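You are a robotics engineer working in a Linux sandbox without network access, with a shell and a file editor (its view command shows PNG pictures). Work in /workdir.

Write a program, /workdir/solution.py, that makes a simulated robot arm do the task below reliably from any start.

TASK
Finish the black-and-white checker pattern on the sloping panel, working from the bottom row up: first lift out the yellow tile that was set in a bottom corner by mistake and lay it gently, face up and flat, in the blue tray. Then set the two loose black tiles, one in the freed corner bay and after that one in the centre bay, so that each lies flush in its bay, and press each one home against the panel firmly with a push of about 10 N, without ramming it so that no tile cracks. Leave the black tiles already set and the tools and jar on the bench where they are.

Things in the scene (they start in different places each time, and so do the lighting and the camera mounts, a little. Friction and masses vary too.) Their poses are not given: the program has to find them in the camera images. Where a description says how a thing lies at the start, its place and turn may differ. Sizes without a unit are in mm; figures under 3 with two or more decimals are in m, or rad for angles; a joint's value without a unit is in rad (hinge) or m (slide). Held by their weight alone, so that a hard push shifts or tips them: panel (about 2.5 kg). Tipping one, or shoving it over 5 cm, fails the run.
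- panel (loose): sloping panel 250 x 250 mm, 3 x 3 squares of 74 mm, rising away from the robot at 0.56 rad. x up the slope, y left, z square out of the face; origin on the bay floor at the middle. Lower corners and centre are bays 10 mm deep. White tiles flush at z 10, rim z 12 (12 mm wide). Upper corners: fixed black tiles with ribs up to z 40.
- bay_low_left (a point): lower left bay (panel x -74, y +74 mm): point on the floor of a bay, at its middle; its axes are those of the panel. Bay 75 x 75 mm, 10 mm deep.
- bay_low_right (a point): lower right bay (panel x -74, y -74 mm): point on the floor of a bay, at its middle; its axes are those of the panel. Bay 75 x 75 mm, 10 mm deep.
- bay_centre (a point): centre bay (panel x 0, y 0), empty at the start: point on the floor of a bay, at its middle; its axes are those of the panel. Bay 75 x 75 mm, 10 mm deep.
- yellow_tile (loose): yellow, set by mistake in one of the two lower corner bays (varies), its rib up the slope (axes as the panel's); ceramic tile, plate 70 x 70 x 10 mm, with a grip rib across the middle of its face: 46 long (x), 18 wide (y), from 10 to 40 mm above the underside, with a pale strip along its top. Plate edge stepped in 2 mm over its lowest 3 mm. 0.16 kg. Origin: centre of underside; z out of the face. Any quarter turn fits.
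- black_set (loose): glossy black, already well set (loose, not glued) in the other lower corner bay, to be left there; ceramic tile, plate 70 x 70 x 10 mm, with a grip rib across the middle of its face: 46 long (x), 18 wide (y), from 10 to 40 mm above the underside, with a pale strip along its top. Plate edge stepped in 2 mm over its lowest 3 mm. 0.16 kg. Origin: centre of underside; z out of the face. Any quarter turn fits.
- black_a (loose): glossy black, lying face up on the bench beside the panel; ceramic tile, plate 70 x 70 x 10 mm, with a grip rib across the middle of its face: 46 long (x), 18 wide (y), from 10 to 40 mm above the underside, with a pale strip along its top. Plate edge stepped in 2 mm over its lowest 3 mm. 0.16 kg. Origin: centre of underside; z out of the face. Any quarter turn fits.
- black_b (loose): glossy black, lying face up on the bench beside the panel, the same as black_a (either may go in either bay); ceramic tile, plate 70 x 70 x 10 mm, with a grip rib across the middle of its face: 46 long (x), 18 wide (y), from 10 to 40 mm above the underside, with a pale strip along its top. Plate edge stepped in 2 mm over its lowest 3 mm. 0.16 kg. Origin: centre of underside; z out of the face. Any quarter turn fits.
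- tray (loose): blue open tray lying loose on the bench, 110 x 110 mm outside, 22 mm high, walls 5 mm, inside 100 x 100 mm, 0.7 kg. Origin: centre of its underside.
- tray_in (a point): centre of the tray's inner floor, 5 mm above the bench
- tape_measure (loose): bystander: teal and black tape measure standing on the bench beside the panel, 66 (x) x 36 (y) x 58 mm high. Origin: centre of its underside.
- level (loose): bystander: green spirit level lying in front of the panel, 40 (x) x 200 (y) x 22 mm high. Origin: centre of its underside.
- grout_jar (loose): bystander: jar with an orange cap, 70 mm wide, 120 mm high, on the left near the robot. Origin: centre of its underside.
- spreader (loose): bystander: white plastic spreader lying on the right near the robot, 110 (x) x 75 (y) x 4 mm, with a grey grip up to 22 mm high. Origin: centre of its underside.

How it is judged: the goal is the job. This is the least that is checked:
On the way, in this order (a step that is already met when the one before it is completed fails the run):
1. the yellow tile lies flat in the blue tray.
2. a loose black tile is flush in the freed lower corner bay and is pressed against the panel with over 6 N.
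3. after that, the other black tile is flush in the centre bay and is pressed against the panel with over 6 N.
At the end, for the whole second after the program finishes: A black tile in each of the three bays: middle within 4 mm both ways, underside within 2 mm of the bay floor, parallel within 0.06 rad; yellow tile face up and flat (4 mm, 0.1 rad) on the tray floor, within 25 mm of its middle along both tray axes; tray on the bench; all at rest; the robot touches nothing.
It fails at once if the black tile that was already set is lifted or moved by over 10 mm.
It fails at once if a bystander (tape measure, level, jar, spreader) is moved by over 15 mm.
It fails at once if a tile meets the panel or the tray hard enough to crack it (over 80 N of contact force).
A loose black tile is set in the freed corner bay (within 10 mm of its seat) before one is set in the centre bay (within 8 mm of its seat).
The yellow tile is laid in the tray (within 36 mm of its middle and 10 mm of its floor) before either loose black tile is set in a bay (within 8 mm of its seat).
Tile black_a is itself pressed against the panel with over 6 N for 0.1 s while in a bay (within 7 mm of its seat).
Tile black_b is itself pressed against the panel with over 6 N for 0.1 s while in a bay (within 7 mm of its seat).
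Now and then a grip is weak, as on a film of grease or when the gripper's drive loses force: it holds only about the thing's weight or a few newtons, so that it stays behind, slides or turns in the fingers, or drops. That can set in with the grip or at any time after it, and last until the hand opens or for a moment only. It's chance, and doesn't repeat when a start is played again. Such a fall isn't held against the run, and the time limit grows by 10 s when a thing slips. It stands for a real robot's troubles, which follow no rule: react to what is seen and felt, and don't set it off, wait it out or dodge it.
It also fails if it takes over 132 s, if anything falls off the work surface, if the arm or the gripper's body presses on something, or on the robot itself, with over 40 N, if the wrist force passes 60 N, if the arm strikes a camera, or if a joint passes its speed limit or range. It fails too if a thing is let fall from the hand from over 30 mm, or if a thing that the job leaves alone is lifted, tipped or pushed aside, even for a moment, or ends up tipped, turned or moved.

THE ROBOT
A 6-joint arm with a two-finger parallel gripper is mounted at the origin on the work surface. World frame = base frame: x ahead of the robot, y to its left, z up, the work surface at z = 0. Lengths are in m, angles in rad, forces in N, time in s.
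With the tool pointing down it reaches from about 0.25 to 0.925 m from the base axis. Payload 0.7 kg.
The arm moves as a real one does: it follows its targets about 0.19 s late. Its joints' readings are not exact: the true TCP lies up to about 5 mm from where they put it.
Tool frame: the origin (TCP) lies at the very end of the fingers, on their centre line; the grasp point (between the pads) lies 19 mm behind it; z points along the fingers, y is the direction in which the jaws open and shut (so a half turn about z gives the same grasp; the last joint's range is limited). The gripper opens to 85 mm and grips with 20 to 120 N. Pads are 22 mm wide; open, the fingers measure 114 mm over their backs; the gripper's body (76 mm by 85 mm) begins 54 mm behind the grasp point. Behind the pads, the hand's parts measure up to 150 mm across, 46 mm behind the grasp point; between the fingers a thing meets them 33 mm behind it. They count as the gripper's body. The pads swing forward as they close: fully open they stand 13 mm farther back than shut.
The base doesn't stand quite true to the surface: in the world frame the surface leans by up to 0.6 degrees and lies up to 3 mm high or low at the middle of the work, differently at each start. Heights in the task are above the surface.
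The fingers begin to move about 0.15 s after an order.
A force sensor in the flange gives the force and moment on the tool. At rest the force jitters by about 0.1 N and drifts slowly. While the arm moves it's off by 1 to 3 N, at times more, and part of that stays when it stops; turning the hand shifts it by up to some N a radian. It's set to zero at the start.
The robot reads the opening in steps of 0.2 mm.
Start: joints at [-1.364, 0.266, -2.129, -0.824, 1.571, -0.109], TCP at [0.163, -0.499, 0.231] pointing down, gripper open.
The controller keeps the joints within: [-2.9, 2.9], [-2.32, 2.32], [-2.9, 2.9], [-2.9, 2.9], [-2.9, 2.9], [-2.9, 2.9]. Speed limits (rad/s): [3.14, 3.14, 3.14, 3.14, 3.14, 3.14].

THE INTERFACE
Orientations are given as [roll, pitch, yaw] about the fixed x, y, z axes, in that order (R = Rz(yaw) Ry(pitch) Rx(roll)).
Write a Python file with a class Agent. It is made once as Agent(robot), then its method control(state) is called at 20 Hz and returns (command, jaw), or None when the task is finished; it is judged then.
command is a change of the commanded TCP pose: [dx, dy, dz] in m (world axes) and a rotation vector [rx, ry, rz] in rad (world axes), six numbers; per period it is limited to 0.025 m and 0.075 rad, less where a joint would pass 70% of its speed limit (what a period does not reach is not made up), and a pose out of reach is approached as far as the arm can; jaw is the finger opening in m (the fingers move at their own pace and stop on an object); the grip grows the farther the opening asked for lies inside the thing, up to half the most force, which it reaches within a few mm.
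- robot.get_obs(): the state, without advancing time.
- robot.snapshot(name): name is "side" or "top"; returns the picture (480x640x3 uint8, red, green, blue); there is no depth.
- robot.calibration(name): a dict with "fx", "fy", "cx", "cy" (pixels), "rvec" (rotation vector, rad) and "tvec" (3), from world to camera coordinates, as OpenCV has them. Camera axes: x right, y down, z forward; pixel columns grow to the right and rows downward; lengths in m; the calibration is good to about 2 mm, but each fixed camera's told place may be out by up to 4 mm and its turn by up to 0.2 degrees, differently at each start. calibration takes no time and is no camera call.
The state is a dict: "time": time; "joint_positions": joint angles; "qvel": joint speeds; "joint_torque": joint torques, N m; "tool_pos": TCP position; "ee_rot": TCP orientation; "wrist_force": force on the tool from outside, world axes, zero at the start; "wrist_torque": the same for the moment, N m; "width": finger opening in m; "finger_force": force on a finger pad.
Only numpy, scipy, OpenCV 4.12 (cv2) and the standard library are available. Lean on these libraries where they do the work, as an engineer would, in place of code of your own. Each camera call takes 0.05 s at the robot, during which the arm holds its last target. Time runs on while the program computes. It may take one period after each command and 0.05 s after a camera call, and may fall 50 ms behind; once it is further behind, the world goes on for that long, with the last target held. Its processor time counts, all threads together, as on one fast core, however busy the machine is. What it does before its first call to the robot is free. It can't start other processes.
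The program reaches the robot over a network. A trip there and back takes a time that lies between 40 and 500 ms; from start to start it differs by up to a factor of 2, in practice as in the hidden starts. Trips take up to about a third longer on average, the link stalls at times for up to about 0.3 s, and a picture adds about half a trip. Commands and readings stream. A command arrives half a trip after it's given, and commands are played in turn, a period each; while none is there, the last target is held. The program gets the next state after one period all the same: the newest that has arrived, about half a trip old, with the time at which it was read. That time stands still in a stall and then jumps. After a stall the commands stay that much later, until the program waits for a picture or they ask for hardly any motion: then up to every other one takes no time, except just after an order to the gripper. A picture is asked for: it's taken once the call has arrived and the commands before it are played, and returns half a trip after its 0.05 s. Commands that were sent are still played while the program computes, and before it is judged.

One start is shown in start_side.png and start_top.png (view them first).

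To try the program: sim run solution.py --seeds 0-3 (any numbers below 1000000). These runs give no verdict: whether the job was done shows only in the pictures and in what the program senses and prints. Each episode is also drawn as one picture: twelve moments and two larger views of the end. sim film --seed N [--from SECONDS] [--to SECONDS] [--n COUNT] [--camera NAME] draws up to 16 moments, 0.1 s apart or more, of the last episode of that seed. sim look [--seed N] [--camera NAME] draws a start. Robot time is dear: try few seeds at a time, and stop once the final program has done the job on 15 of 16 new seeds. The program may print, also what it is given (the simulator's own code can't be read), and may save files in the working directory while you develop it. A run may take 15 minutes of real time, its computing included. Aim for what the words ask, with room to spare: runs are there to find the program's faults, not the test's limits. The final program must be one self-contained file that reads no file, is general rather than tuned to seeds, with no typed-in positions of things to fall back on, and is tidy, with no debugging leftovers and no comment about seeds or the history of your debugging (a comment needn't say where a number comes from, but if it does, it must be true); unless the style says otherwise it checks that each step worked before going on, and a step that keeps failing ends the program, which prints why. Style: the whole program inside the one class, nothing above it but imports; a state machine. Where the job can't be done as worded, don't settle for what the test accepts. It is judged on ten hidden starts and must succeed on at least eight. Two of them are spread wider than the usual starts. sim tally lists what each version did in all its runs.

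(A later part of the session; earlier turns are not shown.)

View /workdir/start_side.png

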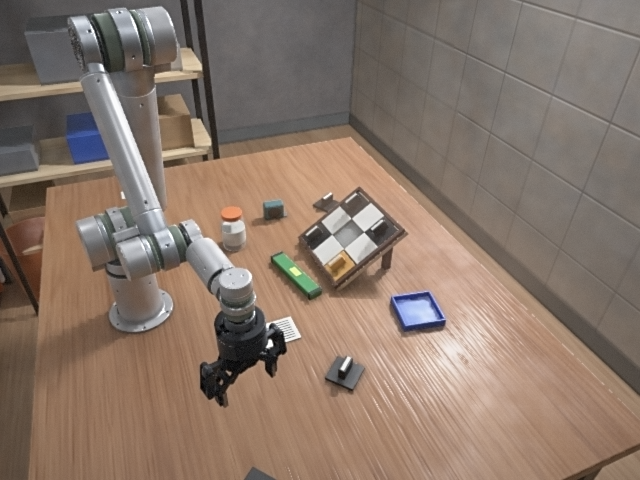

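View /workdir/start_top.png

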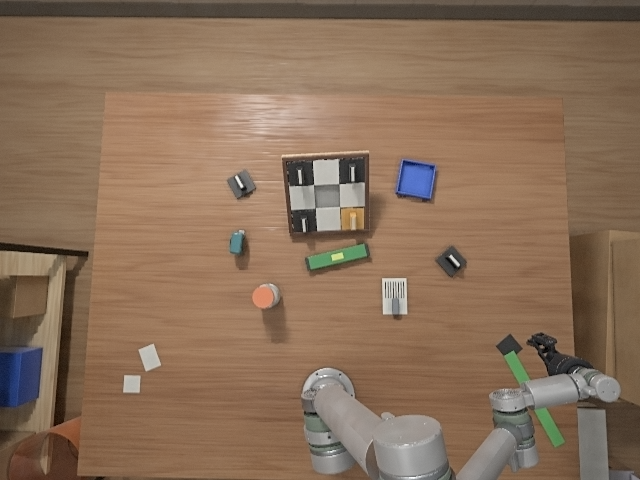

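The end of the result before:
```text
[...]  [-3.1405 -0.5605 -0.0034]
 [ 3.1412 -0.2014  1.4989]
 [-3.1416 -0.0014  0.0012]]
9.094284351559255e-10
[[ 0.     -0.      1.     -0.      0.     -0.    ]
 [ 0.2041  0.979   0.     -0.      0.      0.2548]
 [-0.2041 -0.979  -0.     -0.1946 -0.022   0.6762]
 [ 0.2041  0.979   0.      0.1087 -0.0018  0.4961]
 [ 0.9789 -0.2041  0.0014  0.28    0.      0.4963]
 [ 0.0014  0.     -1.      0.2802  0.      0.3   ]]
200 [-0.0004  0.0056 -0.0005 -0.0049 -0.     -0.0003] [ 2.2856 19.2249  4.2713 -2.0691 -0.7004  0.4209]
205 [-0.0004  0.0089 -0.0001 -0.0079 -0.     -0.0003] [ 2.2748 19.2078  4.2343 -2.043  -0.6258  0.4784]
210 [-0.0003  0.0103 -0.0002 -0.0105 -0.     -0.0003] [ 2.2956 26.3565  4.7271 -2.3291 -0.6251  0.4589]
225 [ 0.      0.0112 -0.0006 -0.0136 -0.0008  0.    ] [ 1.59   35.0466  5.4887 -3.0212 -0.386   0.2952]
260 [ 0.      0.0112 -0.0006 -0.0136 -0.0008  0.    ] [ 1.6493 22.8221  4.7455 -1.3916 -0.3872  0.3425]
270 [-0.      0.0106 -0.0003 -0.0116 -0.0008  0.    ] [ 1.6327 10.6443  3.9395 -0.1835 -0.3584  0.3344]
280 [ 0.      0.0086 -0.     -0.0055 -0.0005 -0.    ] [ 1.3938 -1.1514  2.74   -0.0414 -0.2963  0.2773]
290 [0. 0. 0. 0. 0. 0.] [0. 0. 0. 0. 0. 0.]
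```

```bash
cd /workdir; cat > vis.py <<'E'
import itertools, time, json
import cv2
import numpy as np
from scipy.optimize import least_squares
from scipy.spatial.transform import Rotation as Rot

class V:
    SLOPE=.56; PANEL_Z=.075; PITCH=.074
    BACK,RIM,WHITE,BLACK,YELLOW,FLOOR,RIB,YRIB,STRIP,PLATE,OWNRIB,OWNSTRIP,EDGE,HIDDEN=range(14)
    @staticmethod
    def pose(p=(0,0,0),rpy=(0,0,0)):
        T=np.eye(4); T[:3,:3]=Rot.from_euler('xyz',rpy).as_matrix(); T[:3,3]=p; return T
    @staticmethod
    def apply(T,p): return np.asarray(p)@T[:3,:3].T+T[:3,3]
    def setcam(s,cal):
        s.cams={}
        for n,c in cal.items():
            R=Rot.from_rotvec(c['rvec']).as_matrix(); t=np.array(c['tvec'])
            K=np.array([[c['fx'],0,c['cx']],[0,c['fy'],c['cy']],[0,0,1]])
            s.cams[n]=dict(P=K@np.c_[R,t],eye=-R.T@t,shift=np.zeros(2))
    def project(s,cam,p):
        c=s.cams[cam]; h=np.asarray(p)@c['P'][:,:3].T+c['P'][:,3]
        return h[...,:2]/h[...,2:]+c['shift']
    @staticmethod
    def box(hx,hy,z0,z1,x=0,y=0):
        return np.array([[x+a*hx,y+b*hy,z] for z in (z0,z1) for a,b in((1,1),(-1,1),(-1,-1),(1,-1))])
    def panel_parts(s,T,ysign):
        P=[(s.RIM,s.box(.125,.125,-.012,.012))]; ribs=[]
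        for i,j in itertools.product((-1,0,1),repeat=2):
            x,y=i*s.PITCH,j*s.PITCH
            yel=(i,j)==(-1,ysign)
            lab=s.WHITE if (i+j)%2 else s.FLOOR if i==0 else s.YELLOW if yel else s.BLACK
            P.append((lab,s.box(.0365,.0365,.01,.01,x,y)))
            if i and j:
                x-=s.SAG*(i<0)
                ribs+=[(s.YRIB if yel else s.RIB,s.box(.023,.009,.01,.039,x,y)),(s.STRIP,s.box(s.SL,s.SW,.04,.04,x,y))]
        return [(l,s.apply(T,v)) for l,v in P+ribs]
    SAG=0.001; SL=.021; SW=.005
    def tile_parts(s,T,z0=0):
        return [(l,s.apply(T,v)) for l,v in((s.PLATE,s.box(.035,.035,z0,.01)),(s.OWNRIB,s.box(.023,.009,.01,.039)),(s.OWNSTRIP,s.box(s.SL,s.SW,.04,.04)))]
    def render(s,cam,parts,roi):
        x,y,w,h=roi; k=4
        im=np.zeros((h*k,w*k),np.uint8)
        for l,v in parts:
            uv=(s.project(cam,v)-(x,y)+.5)*k-.5
            cv2.fillConvexPoly(im,cv2.convexHull(np.round(uv*16).astype(np.int32)),l,cv2.LINE_8,4)
        return im
    def cover(s,im,labels):
        h,w=im.shape
        return np.stack([cv2.GaussianBlur(cv2.resize((im==l).astype(np.float32),(w//4,h//4),interpolation=cv2.INTER_AREA),(3,3),.55) for l in labels],-1)
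    def fit(s,pics,scene,x0,steps,region,prior=None,iters=6):
        x=np.array(x0,float); steps=np.array(steps); views=[]
        for cam,pic in pics.items():
            uv=s.project(cam,region); lo=np.maximum(uv.min(0).astype(int)-1,0); hi=np.minimum(uv.max(0).astype(int)+3,(640,480))
            roi=(*lo,*(hi-lo))
            im=s.render(cam,scene(x),roi)
            labels=[l for l in np.unique(im) if l!=s.HIDDEN]
            m=(s.cover(s.render(cam,[(1,region)],roi),[1])[...,0]>.5)&(s.cover(im,[s.HIDDEN])[...,0]<.02)
            views.append((cam,roi,labels,m,pic[lo[1]:hi[1],lo[0]:hi[0]][m]))
        info={}
        def res(u):
            parts=scene(x+u*steps); out=[]
            for cam,roi,labels,m,obs in views:
                A=s.cover(s.render(cam,parts,roi),labels)[m]
                col=np.linalg.solve(A.T@A+1e-3*np.eye(len(labels)),A.T@obs)
                r=obs-A@col; out.append(r.ravel())
                info[cam]=dict(col=dict(zip(labels,col)),r2=1-(r**2).sum()/((obs-obs.mean(0))**2).sum(),area=dict(zip(labels,A.sum(0))))
            return np.concatenate(out)
        def jac(u): return np.stack([(res(u+e)-res(u-e))/2 for e in np.eye(len(u))],1)
        sol=least_squares(res,np.zeros(len(x)),jac,loss='soft_l1',f_scale=15,max_nfev=iters,xtol=.02,x_scale=3.)
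        res(sol.x)
        return x+sol.x*steps,info
    def prep(s,rgb):
        f=rgb.astype(np.float32); L=f.mean(2)
        return np.dstack([L,2*(f[...,0]-f[...,2]),2*(f[...,1]-f[...,2])-(f[...,0]-f[...,2])])
    def sample(s,cam,img,p):
        uv=s.project(cam,p).astype(np.float32); sh=uv.shape[:-1]
        u=np.clip(np.rint(uv[...,0]),0,639).astype(int); v=np.clip(np.rint(uv[...,1]),0,479).astype(int)
        return img[v,u]
    def panel_pose(s,x): return s.pose((x[0],x[1],s.PANEL_Z),(0,-s.SLOPE,x[2]))
    def find_panel(s,rgb):
        pale=cv2.blur(rgb['top'].min(2).astype(np.float32),(3,3))
        cells=[(0,1),(0,-1),(1,0),(-1,0),(1,1),(1,-1),(-1,1),(-1,-1)]
        pts=np.array([[i*s.PITCH+a,j*s.PITCH+b,.01] for i,j in cells for a in(-.022,.022) for b in(-.022,.022)])
        g=np.mgrid[.35:.95:.01,-.45:.45:.01,0:1].reshape(3,-1).T
        best=(-1e9,)
        for yaw in np.arange(-.8,.81,.1):
            v=s.sample('top',pale,g[:,None]+s.apply(s.panel_pose((0,0,yaw)),pts)).reshape(-1,8,4).mean(2)
            sc=v[:,:4].min(1)+v[:,:4].mean(1)-v[:,4:].max(1)-v[:,4:].mean(1); i=sc.argmax()
            if sc[i]>best[0]: best=(sc[i],[*g[i,:2],yaw])
        x=best[1]; T=s.panel_pose(x); f=s.prep(rgb['top'])
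        warm=s.sample('top',f[...,1],s.apply(T,pts[24:])).reshape(2,4).mean(1); ys=1 if warm[0]>warm[1] else -1
        out={}
        for cam in('top','side'):
            for it in range(2 if cam=='top' else 1):
              x,info=s.fit({cam:s.prep(rgb[cam])},lambda x:s.panel_parts(s.panel_pose(x),ys),x,[.001,.001,.01],s.apply(s.panel_pose(x),s.box(.117,.117,.01,.01)),iters=8)
            out[cam]=(x,info[cam]['r2'])
        return best[0],ys,out
def load(i):
    v=V(); v.setcam(json.load(open(f'data/s{i}_cal.json')))
    return v,{c:cv2.imread(f'data/s{i}_{c}.png')[...,::-1].copy() for c in('top','side')}
if __name__=='__main__':
    np.set_printoptions(precision=3,suppress=True,linewidth=200); Z=[]
    for i in range(16):
        v,rgb=load(i); t=time.process_time(); sc,ys,o=v.find_panel(rgb)
        uv={c:v.project(c,[*o[c][0][:2],v.PANEL_Z]) for c in o}
        p=least_squares(lambda p:np.concatenate([v.project(c,p)-uv[c] for c in uv]),[.5,0,.1]); Z.append(p.x[2])
        print(i,int(sc),ys,o['top'][0],(o['side'][0]-o['top'][0])*1e3,'%.2f %.2f'%(o['top'][1],o['side'][1]),p.x,p.fun,'%.2f'%(time.process_time()-t))
    print(np.mean(Z),np.std(Z),v.cams['top']['eye'],v.cams['side']['eye'])
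E
OMP_NUM_THREADS=1 OPENBLAS_NUM_THREADS=1 python3 vis.py
```

```text
0 247 1 [ 0.512  0.064 -0.196] [-2.118  1.009  4.201] 0.92 0.92 [0.511 0.064 0.075] [-0.114  0.373  0.376 -0.062] 0.36
1 261 -1 [0.522 0.112 0.178] [ 0.962 -4.659 -0.789] 0.92 0.93 [0.524 0.112 0.072] [ 0.1   -0.343 -0.358  0.056] 0.37
2 247 -1 [ 0.7    0.066 -0.168] [6.295 7.864 9.365] 0.93 0.93 [0.7   0.065 0.082] [ 0.167 -0.515 -0.539  0.12 ] 0.34
3 204 -1 [ 0.572 -0.026  0.037] [1.081 2.863 1.15 ] 0.92 0.93 [ 0.571 -0.026  0.077] [ 0.007 -0.021 -0.021  0.003] 0.36
4 145 1 [ 0.71  -0.027 -0.168] [1.337 1.703 1.984] 0.85 0.95 [ 0.71  -0.027  0.077] [ 0.035 -0.102 -0.098  0.026] 0.38
5 272 -1 [ 0.499  0.125 -0.09 ] [0.049 6.394 9.86 ] 0.93 0.91 [0.498 0.124 0.08 ] [-0.074  0.268  0.276 -0.037] 0.36
6 189 -1 [ 0.676 -0.026 -0.049] [ 3.235 10.158  0.279] 0.90 0.96 [ 0.674 -0.026  0.084] [-0.014  0.04   0.039 -0.01 ] 0.39
7 210 1 [ 0.612  0.115 -0.109] [-0.151 11.275 11.891] 0.91 0.94 [0.609 0.115 0.084] [-0.176  0.527  0.553 -0.127] 0.35
8 261 1 [ 0.591 -0.022  0.116] [-0.124 -0.825  1.517] 0.92 0.96 [ 0.591 -0.022  0.074] [ 0.006 -0.02  -0.019  0.004] 0.35
9 255 1 [ 0.644 -0.067  0.114] [-9.272  1.078 -2.788] 0.93 0.80 [ 0.639 -0.066  0.074] [-0.552  1.486  1.431 -0.308] 0.40
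10 233 1 [ 0.55  -0.06  -0.142] [4.92  9.034 7.198] 0.92 0.93 [ 0.549 -0.06   0.083] [ 0.093 -0.345 -0.32   0.055] 0.39
11 239 1 [ 0.68  -0.078 -0.187] [ 7.699  7.182 10.305] 0.91 0.96 [ 0.68  -0.078  0.082] [ 0.261 -0.801 -0.761  0.209] 0.39
12 261 1 [ 0.61   0.049 -0.126] [-0.028  4.855  6.739] 0.93 0.96 [0.608 0.049 0.079] [-0.073  0.23   0.233 -0.05 ] 0.36
13 249 -1 [ 0.566  0.035 -0.098] [-5.41  -2.427  1.759] 0.93 0.94 [0.564 0.036 0.072] [-0.207  0.729  0.718 -0.123] 0.35
14 224 -1 [ 0.508 -0.071  0.148] [-0.905 -0.269  8.431] 0.92 0.93 [ 0.508 -0.071  0.075] [-0.043  0.132  0.128 -0.019] 0.36
15 192 1 [ 0.594  0.136 -0.183] [-0.022 -0.836  0.911] 0.93 0.95 [0.594 0.136 0.074] [ 0.01  -0.036 -0.037  0.005] 0.36
0.07771697535562251 0.004004379553839067 [ 0.371 -0.02   1.228] [ 0.098 -1.024  0.919]
```

```bash
cd /workdir; cat > t1.py <<'E'
from vis import *
v,rgb=load(0)
# rectify the side picture onto the plane of the jaws (y=-0.5), 0.4 mm per pixel
out=[]
for n in 'abc':
    im=cv2.imread(f'data/e1_{n}.png')[:,:640]
    X,Z=np.meshgrid(np.arange(-.12,.12,.0005),np.arange(.28,-.04,-.0005))
    uv=v.project('side',np.dstack([X+.35,X*0-.5,Z+.2])).astype(np.float32)
    o=cv2.remap(im,uv[...,0],uv[...,1],cv2.INTER_CUBIC); o=(255*(o/255.)**.6).astype(np.uint8)
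    for k in range(0,640,40): o[k,::3]=(0,255,0)
    for k in range(0,480,40): o[::3,k]=(0,255,0)
    o[560]=(0,0,255); o[:,240]=(0,0,255)
    out.append(o)
im=cv2.imread('data/e1_d.png')
b=np.hstack([cv2.resize(im[40:220,180:360],(720,720),interpolation=cv2.INTER_CUBIC),cv2.resize(im[170:350,880:1060],(720,720),interpolation=cv2.INTER_CUBIC)])
cv2.imwrite('pics/m.png',np.vstack([np.hstack(out),b]))
E
python3 t1.py
```

View /workdir/pics/m.png

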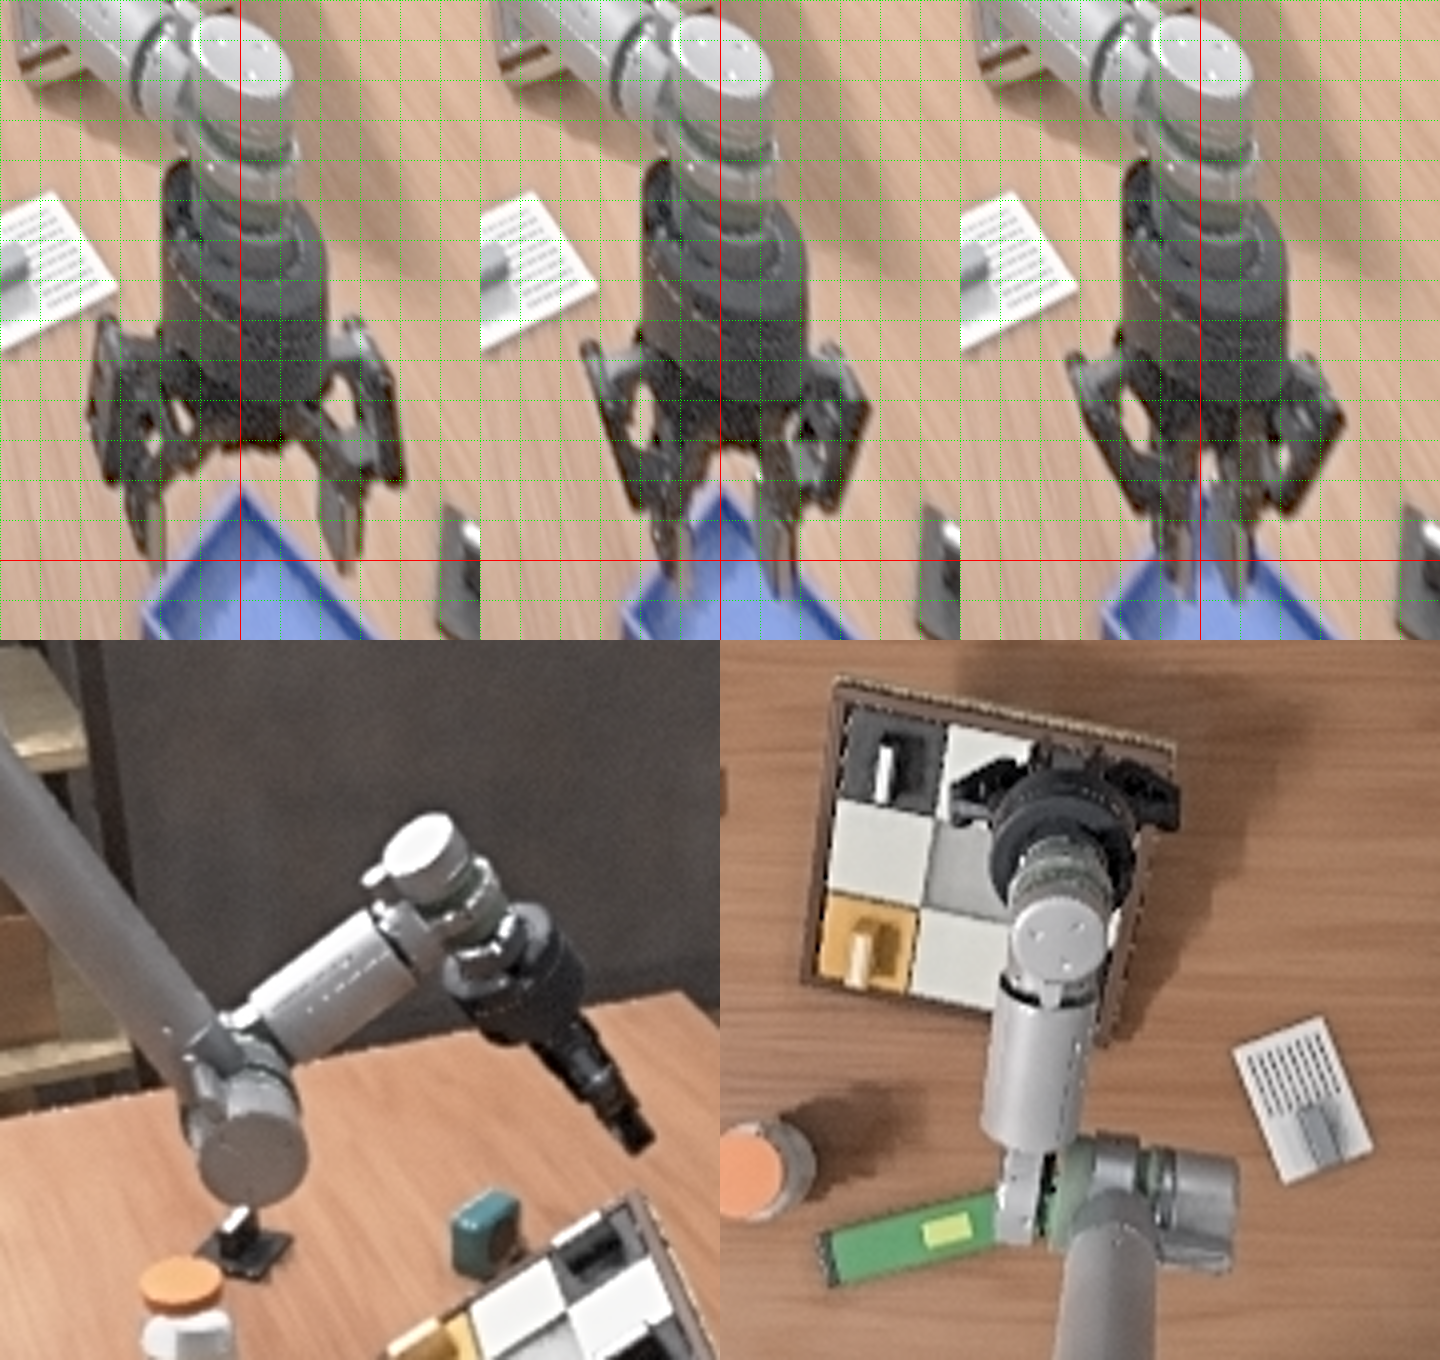

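```bash
cd /workdir; cat > part_vision.py <<'E'
    # ------------------------------------------------------------------ geometry

    @staticmethod
    def pose(p=(0, 0, 0), rpy=(0, 0, 0)):
        T = np.eye(4)
        T[:3, :3] = Rotation.from_euler("xyz", rpy).as_matrix()
        T[:3, 3] = p
        return T

    @staticmethod
    def apply(T, points):
        return np.asarray(points) @ T[:3, :3].T + T[:3, 3]

    @staticmethod
    def shifted(T, offset):
        T = T.copy()
        T[:3, 3] += offset
        return T

    @staticmethod
    def turn(A, B):
        """Rotation vector, world axes, that takes pose A's orientation to B's."""
        return Rotation.from_matrix(B[:3, :3] @ A[:3, :3].T).as_rotvec()

    def between(self, A, B, u):
        T = self.shifted(A, u * (B[:3, 3] - A[:3, 3]))
        T[:3, :3] = Rotation.from_rotvec(u * self.turn(A, B)).as_matrix() @ A[:3, :3]
        return T

    @staticmethod
    def box(hx, hy, z0, z1, x=0.0, y=0.0):
        return np.array([[x + a * hx, y + b * hy, z]
                         for z in (z0, z1) for a in (-1, 1) for b in (-1, 1)])

    def panel_pose(self, x):
        return self.pose((x[0], x[1], self.PANEL_HEIGHT), (0, -self.SLOPE, x[2]))

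    def bay(self, cell):
        return self.panel @ self.pose((cell[0] * self.PITCH, cell[1] * self.PITCH, 0))

    # ------------------------------------------------------------------ drawing and fitting models

    def project(self, cam, points):
        c = self.cams[cam]
        h = np.asarray(points) @ c["P"][:, :3].T + c["P"][:, 3]
        return h[..., :2] / h[..., 2:] + c["shift"]

    def on_plane(self, cam, pixel, z):
        c = self.cams[cam]
        ray = np.linalg.solve(c["P"][:, :3], [*(pixel - c["shift"]), 1])
        return c["eye"] + ray * (z - c["eye"][2]) / ray[2]

    def sample(self, cam, image, points):
        uv = np.rint(self.project(cam, points)).astype(int)
        return image[np.clip(uv[..., 1], 0, 479), np.clip(uv[..., 0], 0, 639)]

    def panel_parts(self, T, tiles):
        """Labelled convex parts in drawing order; tiles maps each filled cell to its colour."""
        faces, ribs = [(self.RIM, self.box(0.125, 0.125, -0.012, 0.012))], []
        for cell in itertools.product((-1, 0, 1), repeat=2):
            x, y = self.PITCH * np.array(cell)
            label = self.WHITE if sum(cell) % 2 else self.FLOOR
            if cell in tiles:
                label, rib = ((self.YELLOW, self.YELLOW_RIB) if tiles[cell] == "yellow"
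                              else (self.BLACK, self.BLACK_RIB))
                hx, hy = (0.009, 0.023) if tiles[cell] == "crosswise" else (0.023, 0.009)
                ribs += [(rib, self.box(hx, hy, 0.01, 0.039, x, y)),
                         (self.PALE, self.box(hx - 0.003, hy - 0.003, 0.04, 0.04, x, y))]
            faces.append((label, self.box(0.0365, 0.0365, 0.01, 0.01, x, y)))
        return [(label, self.apply(T, v)) for label, v in faces + ribs]

    def tile_parts(self, T, sunk=False):
        return [(self.PLATE, self.apply(T, self.box(0.035, 0.035, 0.009 if sunk else 0.001, 0.01))),
                (self.RIB, self.apply(T, self.box(0.023, 0.009, 0.01, 0.039))),
                (self.STRIP, self.apply(T, self.box(0.021, 0.005, 0.04, 0.04)))]

    def tray_parts(self, T):
        return [(self.PLATE, self.apply(T, self.box(0.055, 0.055, 0, 0.022)))]

    def occluders(self, names):
        return [(self.HIDDEN, self.apply(T, self.box(hx + r, hy + r, z0, z1)))
                for name, (T, hx, hy, z0, z1, r) in self.solids().items() if name.startswith(names)]

    def draw(self, cam, parts, roi=(0, 0, 640, 480), scale=1):
        x, y, w, h = roi
        labels = np.zeros((h * scale, w * scale), np.uint8)
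        for label, points in parts:
            uv = (self.project(cam, points) - (x, y) + 0.5) * scale - 0.5
            cv2.fillConvexPoly(labels, cv2.convexHull(np.rint(uv * 16).astype(np.int32)), label, shift=4)
        return labels

    def coverage(self, cam, parts, roi, labels):
        """Share of each pixel that each label covers."""
        fine = self.draw(cam, parts, roi, 4)
        return np.dstack([cv2.GaussianBlur(cv2.resize((fine == label).astype(np.float32), roi[2:],
                                                      interpolation=cv2.INTER_AREA), (3, 3), 0.55)
                          for label in labels])

    def fit(self, cams, scene, steps, region, spread=None):
        """Find the u for which scene(u), in the best flat colours, looks most like the pictures.

        Only the picture of the hull `region` counts; `spread` is the expected size of u.
        Returns u and, per camera, the colours and areas of the labels and the variance explained.
        """
        steps = np.array(steps)
        pull = 0 * steps if spread is None else 25 * steps / spread
        views, report = [], {}
        for cam in cams:
            uv = self.project(cam, region)
            lo = np.clip(uv.min(0).astype(int) - 1, 0, (630, 470))
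            hi = np.clip(uv.max(0).astype(int) + 3, lo + 4, (640, 480))
            roi = tuple(int(v) for v in (*lo, *(hi - lo)))
            parts = scene(0 * steps)
            used = ((self.coverage(cam, [(1, region)], roi, [1])[..., 0] > 0.5)
                    & (self.coverage(cam, parts, roi, [self.HIDDEN])[..., 0] < 0.02))
            labels = [v for v in np.unique(self.draw(cam, parts, roi, 4)) if v != self.HIDDEN]
            if used.sum() > 100:
                rgb = self.pictures[cam][lo[1]:hi[1], lo[0]:hi[0]][used]
                views.append((cam, roi, labels, used, rgb))
        if not views:
            return 0 * steps, report

        def residual(n):
            parts, out = scene(n * steps), [n * pull]
            for cam, roi, labels, used, rgb in views:
                A = self.coverage(cam, parts, roi, labels)[used]
                colours = np.linalg.solve(A.T @ A + 1e-3 * np.eye(len(labels)), A.T @ rgb)
                error = (rgb - A @ colours) @ self.CHANNELS
                total = ((rgb - rgb.mean(0)) @ self.CHANNELS) ** 2
                report[cam] = {"colour": dict(zip(labels, colours)), "area": dict(zip(labels, A.sum(0))),
                               "explained": 1 - (error ** 2).sum() / (total.sum() + 1)}
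                out.append(error.ravel())
            return np.concatenate(out)

        def jacobian(n):
            return np.stack([(residual(n + e) - residual(n - e)) / 2 for e in np.eye(len(n))], 1)

        n = least_squares(residual, 0 * steps, jacobian, loss="soft_l1", f_scale=15,
                          x_scale=3.0, ftol=2e-3, max_nfev=8).x
        residual(n)
        return n * steps, report

    # ------------------------------------------------------------------ finding things

    def take_pictures(self, cams=("top", "side")):
        for cam in cams:
            self.pictures[cam] = self.robot.snapshot(cam).astype(np.float32)

    def fit_panel(self, cam, x, tiles, unknown=()):
        def scene(u):
            T = self.panel_pose(x + u)
            return self.panel_parts(T, tiles) + [
                (self.HIDDEN, self.apply(T, self.box(0.034, 0.034, 0.01, 0.03, *self.PITCH * np.array(c))))
                for c in unknown]

        face = self.apply(self.panel_pose(x), self.box(0.117, 0.117, 0.01, 0.01))
        u, report = self.fit([cam], scene, (0.001, 0.001, 0.01), face)
        return x + u, report[cam]["explained"] if report else 0.0

    def find_panel(self):
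        """Locate the checker and the yellow corner, and bring the two cameras into agreement there."""
        top = self.pictures["top"]
        pale = cv2.blur(top.min(2), (3, 3))
        cells = [(0, 1), (0, -1), (1, 0), (-1, 0), (1, 1), (1, -1), (-1, 1), (-1, -1)]
        spots = np.array([[i * self.PITCH + a, j * self.PITCH + b, 0.01]
                          for i, j in cells for a in (-0.022, 0.022) for b in (-0.022, 0.022)])
        grid = np.mgrid[0.3:0.95:0.01, -0.5:0.5:0.01, 0:1].reshape(3, -1).T
        guesses = []
        for yaw in np.arange(-0.9, 0.91, 0.1):
            points = grid[:, None] + self.apply(self.panel_pose((0, 0, yaw)), spots)
            level = self.sample("top", pale, points).reshape(-1, 8, 4).mean(2)
            white, dark = level[:, :4], level[:, 4:]
            score = white.min(1) + white.mean(1) - dark.max(1) - dark.mean(1)
            guesses.append((score.max(), *grid[score.argmax(), :2], yaw))
        x = np.array(max(guesses)[1:])
        corners = self.sample("top", top[..., 0] - top[..., 2], self.apply(self.panel_pose(x), spots[24:]))
        self.corner = (-1, 1 if corners[:4].mean() > corners[4:].mean() else -1)
        self.tiles = {(1, 1): "black", (1, -1): "black", (-1, -self.corner[1]): "black", self.corner: "yellow"}

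        x, _ = self.fit_panel("top", x, self.tiles)
        x, quality = self.fit_panel("top", x, self.tiles)
        x_side, quality_side = self.fit_panel("side", x, self.tiles)
        if quality_side > 0.85 and np.linalg.norm((x_side - x)[:2]) < 0.025:
            seen = {cam: self.project(cam, (*v[:2], self.PANEL_HEIGHT))
                    for cam, v in (("top", x), ("side", x_side))}
            p = least_squares(lambda p: np.r_[np.ravel([self.project(c, p) - uv for c, uv in seen.items()]),
                                              (p[2] - self.PANEL_HEIGHT) / 0.0025],
                              (*x[:2], self.PANEL_HEIGHT)).x
            self.rise = p[2] - self.PANEL_HEIGHT
            x = np.array([*p[:2], (x[2] + x_side[2]) / 2])
            for cam, uv in seen.items():
                self.cams[cam]["shift"] += uv - self.project(cam, (*p[:2], self.PANEL_HEIGHT))
        self.panel_x, self.panel = x, self.panel_pose(x)
        return quality > 0.6

    def blobs(self, hues, saturation, height):
        """Patches of a colour on the bench in the top picture, as outlines in the plane z = height."""
        h, s, v = cv2.split(cv2.cvtColor(self.pictures["top"] / 255, cv2.COLOR_RGB2HSV))
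        mask = (h > hues[0]) & (h < hues[1]) & (s > saturation) & (v > 0.1)
        mask &= self.draw("top", [(1, self.box(0.45, 0.6, 0, 0, 0.55))] + self.occluders("panel")) == 1
        mask = cv2.morphologyEx(mask.astype(np.uint8), cv2.MORPH_OPEN, np.ones((3, 3)))
        contours, _ = cv2.findContours(mask, cv2.RETR_EXTERNAL, cv2.CHAIN_APPROX_SIMPLE)
        return [np.float32([self.on_plane("top", p, height)[:2] for p in c[:, 0]])
                for c in sorted(contours, key=cv2.contourArea, reverse=True)]

    def find_tray(self):
        outlines = self.blobs((205, 255), 0.25, 0.015)
        if not outlines:
            return None
        centre = cv2.minAreaRect(outlines[0])[0]
        top = self.pictures["top"]
        blue = np.clip((top[..., 2] - top[..., 0]) / 15, -1, 1) * (self.draw("top", self.occluders("panel")) == 0)
        spots = np.mgrid[-0.05:0.051:0.01, -0.05:0.051:0.01, 0.02:0.03].reshape(3, -1).T
        grid = np.mgrid[-0.04:0.041:0.004, -0.04:0.041:0.004, 0:1].reshape(3, -1).T + (*centre, 0)
        guesses = []
        for yaw in np.arange(0, np.pi / 2, 0.1):
            points = grid[:, None] + self.apply(self.pose(rpy=(0, 0, yaw)), spots)
            score = self.sample("top", blue, points).sum(1)
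            guesses.append((score.max(), *grid[score.argmax(), :2], yaw))
        _, x, y, yaw = max(guesses)
        T, hidden = self.pose((x, y, 0), (0, 0, yaw)), self.occluders(("panel", "jar"))

        def moved(u):
            return T @ self.pose((u[0], u[1], 0), (0, 0, u[2]))

        u, _ = self.fit(["top"], lambda u: self.tray_parts(moved(u)) + hidden, (0.001, 0.001, 0.02),
                        self.apply(T, self.box(0.07, 0.07, 0, 0.02)))
        return moved(u)

    def find_tape(self):
        outlines = self.blobs((160, 205), 0.2, 0.05)
        if not outlines:
            return None
        centre, (a, b), angle = cv2.minAreaRect(outlines[0])
        return self.pose((*centre, 0), (0, 0, np.radians(angle + 90 * (b > a))))

    def find_jar(self):
        """The cap is the disc that is most orange compared with the ring round it."""
        top = self.pictures["top"]
        orange = (top[..., 0] - top[..., 2]) - 2 * np.maximum(2 * top[..., 1] - top[..., 0] - top[..., 2], 0)
        angles = np.arange(0, 2 * np.pi, np.pi / 8)
        ring = np.c_[np.cos(angles), np.sin(angles), 0 * angles]
        grid = np.mgrid[0.1:0.7:0.004, -0.1:0.55:0.004, 0.12:0.13].reshape(3, -1).T
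        inner = self.sample("top", orange, grid[:, None] + 0.022 * ring)
        outer = self.sample("top", orange, grid[:, None] + 0.036 * ring)
        score = np.sort(inner - outer, 1)[:, :12].mean(1)
        return self.pose((*grid[score.argmax(), :2], 0)) if score.max() > 15 else None

    def tile_evidence(self, rgb, colour):
        """From -1 to 1: how much a colour is that of a tile's plate."""
        r, g, b = np.moveaxis(rgb, -1, 0)
        if colour == "yellow":
            return np.clip(((np.minimum(r, g) - b - 0.4 * abs(r - g)) / (r + g + b + 30) - 0.08) / 0.04, -1, 1)
        return np.clip((0.09 - np.ptp(rgb, axis=-1) / (r + g + b + 30)) / 0.05, -1, 1)

    def tile_guesses(self, plane, grid, evidence, visible, count):
        """Likely poses of a face-up tile on a plane: a square of the plate's colour with a pale strip."""
        light = np.log(self.pictures["top"].min(2) + 25)
        plate = np.array([[x, y, 0.01] for x in np.linspace(-0.028, 0.028, 5) for y in (-0.028, -0.018, 0.018, 0.028)])
        ring = np.array([[*p, 0.005] for a in (-0.028, 0, 0.028) for b in (-0.044, 0.044) for p in ((a, b), (b, a))])
        strip = np.array([[x, y, 0.04] for y in (0, -0.012, 0.012) for x in (-0.015, -0.005, 0.005, 0.015)])
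        evidence = evidence * visible
        grid = self.apply(plane, grid)
        grid = grid[self.sample("top", cv2.blur(evidence, (13, 13)), grid + 0.01 * plane[:3, 2]) > -0.1]
        grid = grid[self.sample("top", cv2.dilate(evidence, np.ones((13, 13))), grid) > 0.2]
        if not len(grid):
            return []
        yaws, scores = np.arange(0, np.pi, np.pi / 16), []
        for yaw in yaws:
            R = (plane @ self.pose(rpy=(0, 0, yaw)))[:3, :3].T
            bar = self.sample("top", light, grid[:, None] + strip @ R).reshape(-1, 3, 4)
            seen = self.sample("top", visible, grid[:, None] + strip @ R).reshape(-1, 3, 4).min(1)
            contrast = np.clip(bar[:, 0] - bar[:, 1:].max(1), -0.5, 0.8) * seen
            scores.append(self.sample("top", evidence, grid[:, None] + plate @ R).mean(1)
                          - 0.5 * self.sample("top", evidence, grid[:, None] + ring @ R).mean(1)
                          + 1.5 * contrast.mean(1))
        best, yaws = np.max(scores, 0), yaws[np.argmax(scores, 0)]
        guesses = []
        while len(guesses) < count and best.max() > 0.6:
            i = best.argmax()
            T = plane @ self.pose(rpy=(0, 0, yaws[i]))
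            T[:3, 3] = grid[i]
            guesses.append(T)
            best[np.linalg.norm(grid - grid[i], axis=1) < 0.055] = 0
        return guesses

    def fit_bench_tile(self, T, colour):
        """Refine a guess; returns the pose and how sure it is that a tile of that colour lies there."""
        hidden = self.occluders(("panel", "jar", "tape"))
        for _ in range(2):
            start = T

            def moved(u):
                return start @ self.pose((u[0], u[1], 0), (0, 0, u[2]))

            u, report = self.fit(["top"], lambda u: self.tile_parts(moved(u)) + hidden, (0.001, 0.001, 0.03),
                                 self.apply(start, self.box(0.047, 0.047, 0, 0.02)))
            T = moved(u)
            if np.linalg.norm(u[:2]) < 0.004:
                break
        return T, self.tile_likeness(report.get("top"), colour)

    def tile_likeness(self, report, colour):
        if report is None or report["area"].get(self.STRIP, 0) < 5:
            return 0.0
        plate, rib, strip = (report["colour"].get(k, np.zeros(3)) for k in (self.PLATE, self.RIB, self.STRIP))
        if self.tile_evidence(plate, colour) < 0 or strip[2] < max(plate[2] + 15, rib[2] + 30):
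            return 0.0
        return report["explained"]

    def find_bench_tiles(self, colour, count):
        visible = np.float32(self.draw("top", self.occluders(("panel", "jar"))) == 0)
        grid = np.mgrid[0.12:0.95:0.004, -0.6:0.6:0.004, 0:1].reshape(3, -1).T
        evidence = self.tile_evidence(self.pictures["top"], colour)
        found = []
        for guess in self.tile_guesses(np.eye(4), grid, evidence, visible, count + 3):
            T, likeness = self.fit_bench_tile(guess, colour)
            if likeness > 0.6:
                found.append((likeness, T))
            if sum(f[0] > 0.8 for f in found) == count:
                break
        return [T for _, T in sorted(found, key=lambda f: -f[0])[:count]]

    def solids(self):
        """Obstacles as (pose, half length, half width, bottom, top, corner radius)."""
        solids = {"panel": (self.panel, 0.125, 0.125, -0.014, 0.012, 0)}
        for cell in self.tiles:
            solids[f"rib{cell}"] = (self.bay(cell), 0.023, 0.012, 0, 0.04, 0)
        for name, T, size in (("jar", self.jar, (0, 0, 0, 0.12, 0.035)),
                              ("tape", self.tape, (0.026, 0.012, 0, 0.058, 0.008)),
                              ("tray", self.tray, (0.055, 0.055, 0, 0.022, 0))):
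            if T is not None:
                solids[name] = (T, *size)
        return solids
E
cat > part_head.py <<'E'
import itertools

import cv2
import numpy as np
from scipy.optimize import least_squares
from scipy.spatial.transform import Rotation


class Agent:
    SLOPE = 0.56
    PITCH = 0.074
    PANEL_HEIGHT = 0.0775
    (BENCH, RIM, WHITE, FLOOR, BLACK, BLACK_RIB, YELLOW, YELLOW_RIB, PALE,
     PLATE, RIB, STRIP, HIDDEN) = range(13)
    CHANNELS = np.array([[1 / 3, 1.5, -0.7], [1 / 3, 0, 1.4], [1 / 3, -1.5, -0.7]])
    def __init__(self, robot):
        self.robot=robot; self.cams={}; self.pictures={}; self.jar=self.tape=self.tray=None; self.rise=0
        for name in ("top", "side"):
            c = robot.calibration(name)
            R, t = Rotation.from_rotvec(c["rvec"]).as_matrix(), np.ravel(c["tvec"])
            K = np.array([[c["fx"], 0, c["cx"]], [0, c["fy"], c["cy"]], [0, 0, 1]])
            self.cams[name] = {"P": K @ np.c_[R, t], "eye": -R.T @ t, "shift": np.zeros(2)}
E
cat > tv.py <<'E'
import sys,json,time,cv2,numpy as np
exec(open('part_head.py').read()+open('part_vision.py').read())
np.set_printoptions(precision=3,suppress=True,linewidth=200)
class Fake:
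    def __init__(s,i): s.i=i
    def calibration(s,n): return json.load(open(f'data/s{s.i}_cal.json'))[n]
    def snapshot(s,n): return cv2.imread(f'data/s{s.i}_{n}.png')[...,::-1]
def outline(a,cam,im,parts,k,x0,y0):
    for l,v in parts:
        cv2.polylines(im,[cv2.convexHull(np.rint(((a.project(cam,v)-(x0,y0)+.5)*k-.5)*16).astype(np.int32))],True,(0,255,0),1,cv2.LINE_AA,4)
if __name__=='__main__':
  ims=[]
  for i in range(16):
    a=Agent(Fake(i)); a.take_pictures(); t=time.process_time(); ok=a.find_panel(); t1=time.process_time()
    a.jar=a.find_jar(); a.tape=a.find_tape(); a.tray=a.find_tray(); t2=time.process_time()
    lk=[]; f=a.fit_bench_tile
    def g(T,c):
        r=f(T,c); lk.append(r[1]); return r
    a.fit_bench_tile=g
    ts=a.find_bench_tiles('black',2); t3=time.process_time(); a.find_bench_tiles('black',5)
    print(i,ok,a.panel_x,'%.4f'%a.rise,a.jar[:2,3],len(ts),np.array(lk[2:]),'%.2f %.2f %.2f'%(t1-t,t2-t1,t3-t2))
    im=cv2.resize(cv2.imread(f'data/s{i}_top.png')[100:340,160:500],None,fx=1.4,fy=1.4,interpolation=cv2.INTER_CUBIC)
    outline(a,'top',im,a.occluders(('panel','jar','tape','tray'))+sum([a.tile_parts(T)[::2] for T in ts],[]),1.4,160,100); ims.append(im)
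  cv2.imwrite('pics/m.png',np.vstack([np.hstack(ims[i*4:i*4+4]) for i in range(4)]))
E
export OMP_NUM_THREADS=1 OPENBLAS_NUM_THREADS=1; python3 tv.py
```

View /workdir/pics/m.png

```text
0 True [ 0.511  0.063 -0.194] -0.0004 [0.284 0.224] 2 [0.854 0.912 0.    0.   ] 0.32 0.09 0.12
1 True [0.523 0.11  0.178] -0.0014 [0.3   0.164] 2 [0.902 0.897 0.    0.   ] 0.32 0.10 0.12
2 True [ 0.701  0.067 -0.163] 0.0010 [0.284 0.18 ] 2 [0.909 0.916 0.    0.    0.   ] 0.34 0.09 0.12
3 True [ 0.571 -0.026  0.037] 0.0000 [0.332 0.228] 2 [0.878 0.801 0.    0.    0.    0.   ] 0.32 0.09 0.38
4 True [ 0.709 -0.028 -0.168] -0.0002 [0.288 0.192] 2 [0.918 0.91  0.    0.    0.   ] 0.36 0.09 0.12
5 True [ 0.498  0.126 -0.083] 0.0007 [0.292 0.188] 2 [0.    0.    0.    0.918 0.759 0.    0.    0.    0.   ] 0.32 0.08 0.32
6 True [ 0.675 -0.024 -0.05 ] 0.0015 [0.316 0.18 ] 2 [0.889 0.888 0.    0.    0.   ] 0.34 0.09 0.11
7 True [ 0.61   0.117 -0.105] 0.0014 [0.292 0.184] 2 [0.867 0.896 0.    0.    0.    0.    0.    0.063] 0.35 0.10 0.25
8 True [ 0.59  -0.023  0.116] -0.0008 [0.3   0.192] 2 [0.902 0.909 0.    0.    0.    0.   ] 0.35 0.09 0.13
9 True [ 0.643 -0.067  0.112] 0.0000 [0.344 0.216] 2 [0.917 0.895 0.    0.    0.    0.   ] 0.39 0.09 0.22
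10 True [ 0.55  -0.059 -0.138] 0.0014 [0.36 0.22] 2 [0.928 0.909 0.    0.    0.   ] 0.34 0.09 0.14
11 True [ 0.681 -0.077 -0.182] 0.0011 [0.34  0.196] 2 [0.899 0.918 0.    0.   ] 0.41 0.10 0.13
12 True [ 0.609  0.05  -0.124] 0.0003 [0.28 0.14] 2 [0.    0.    0.    0.88  0.799 0.    0.    0.    0.   ] 0.34 0.11 0.20
13 True [ 0.563  0.035 -0.097] -0.0012 [0.296 0.236] 2 [0.    0.    0.    0.872 0.775 0.    0.    0.   ] 0.38 0.10 0.36
14 True [ 0.507 -0.072  0.151] -0.0008 [0.288 0.22 ] 2 [0.709 0.    0.    0.88  0.    0.709 0.    0.    0.    0.144 0.   ] 0.39 0.10 0.40
15 True [ 0.594  0.135 -0.183] -0.0006 [0.32 0.22] 2 [0.    0.    0.    0.879 0.715 0.    0.    0.   ] 0.34 0.10 0.27
```

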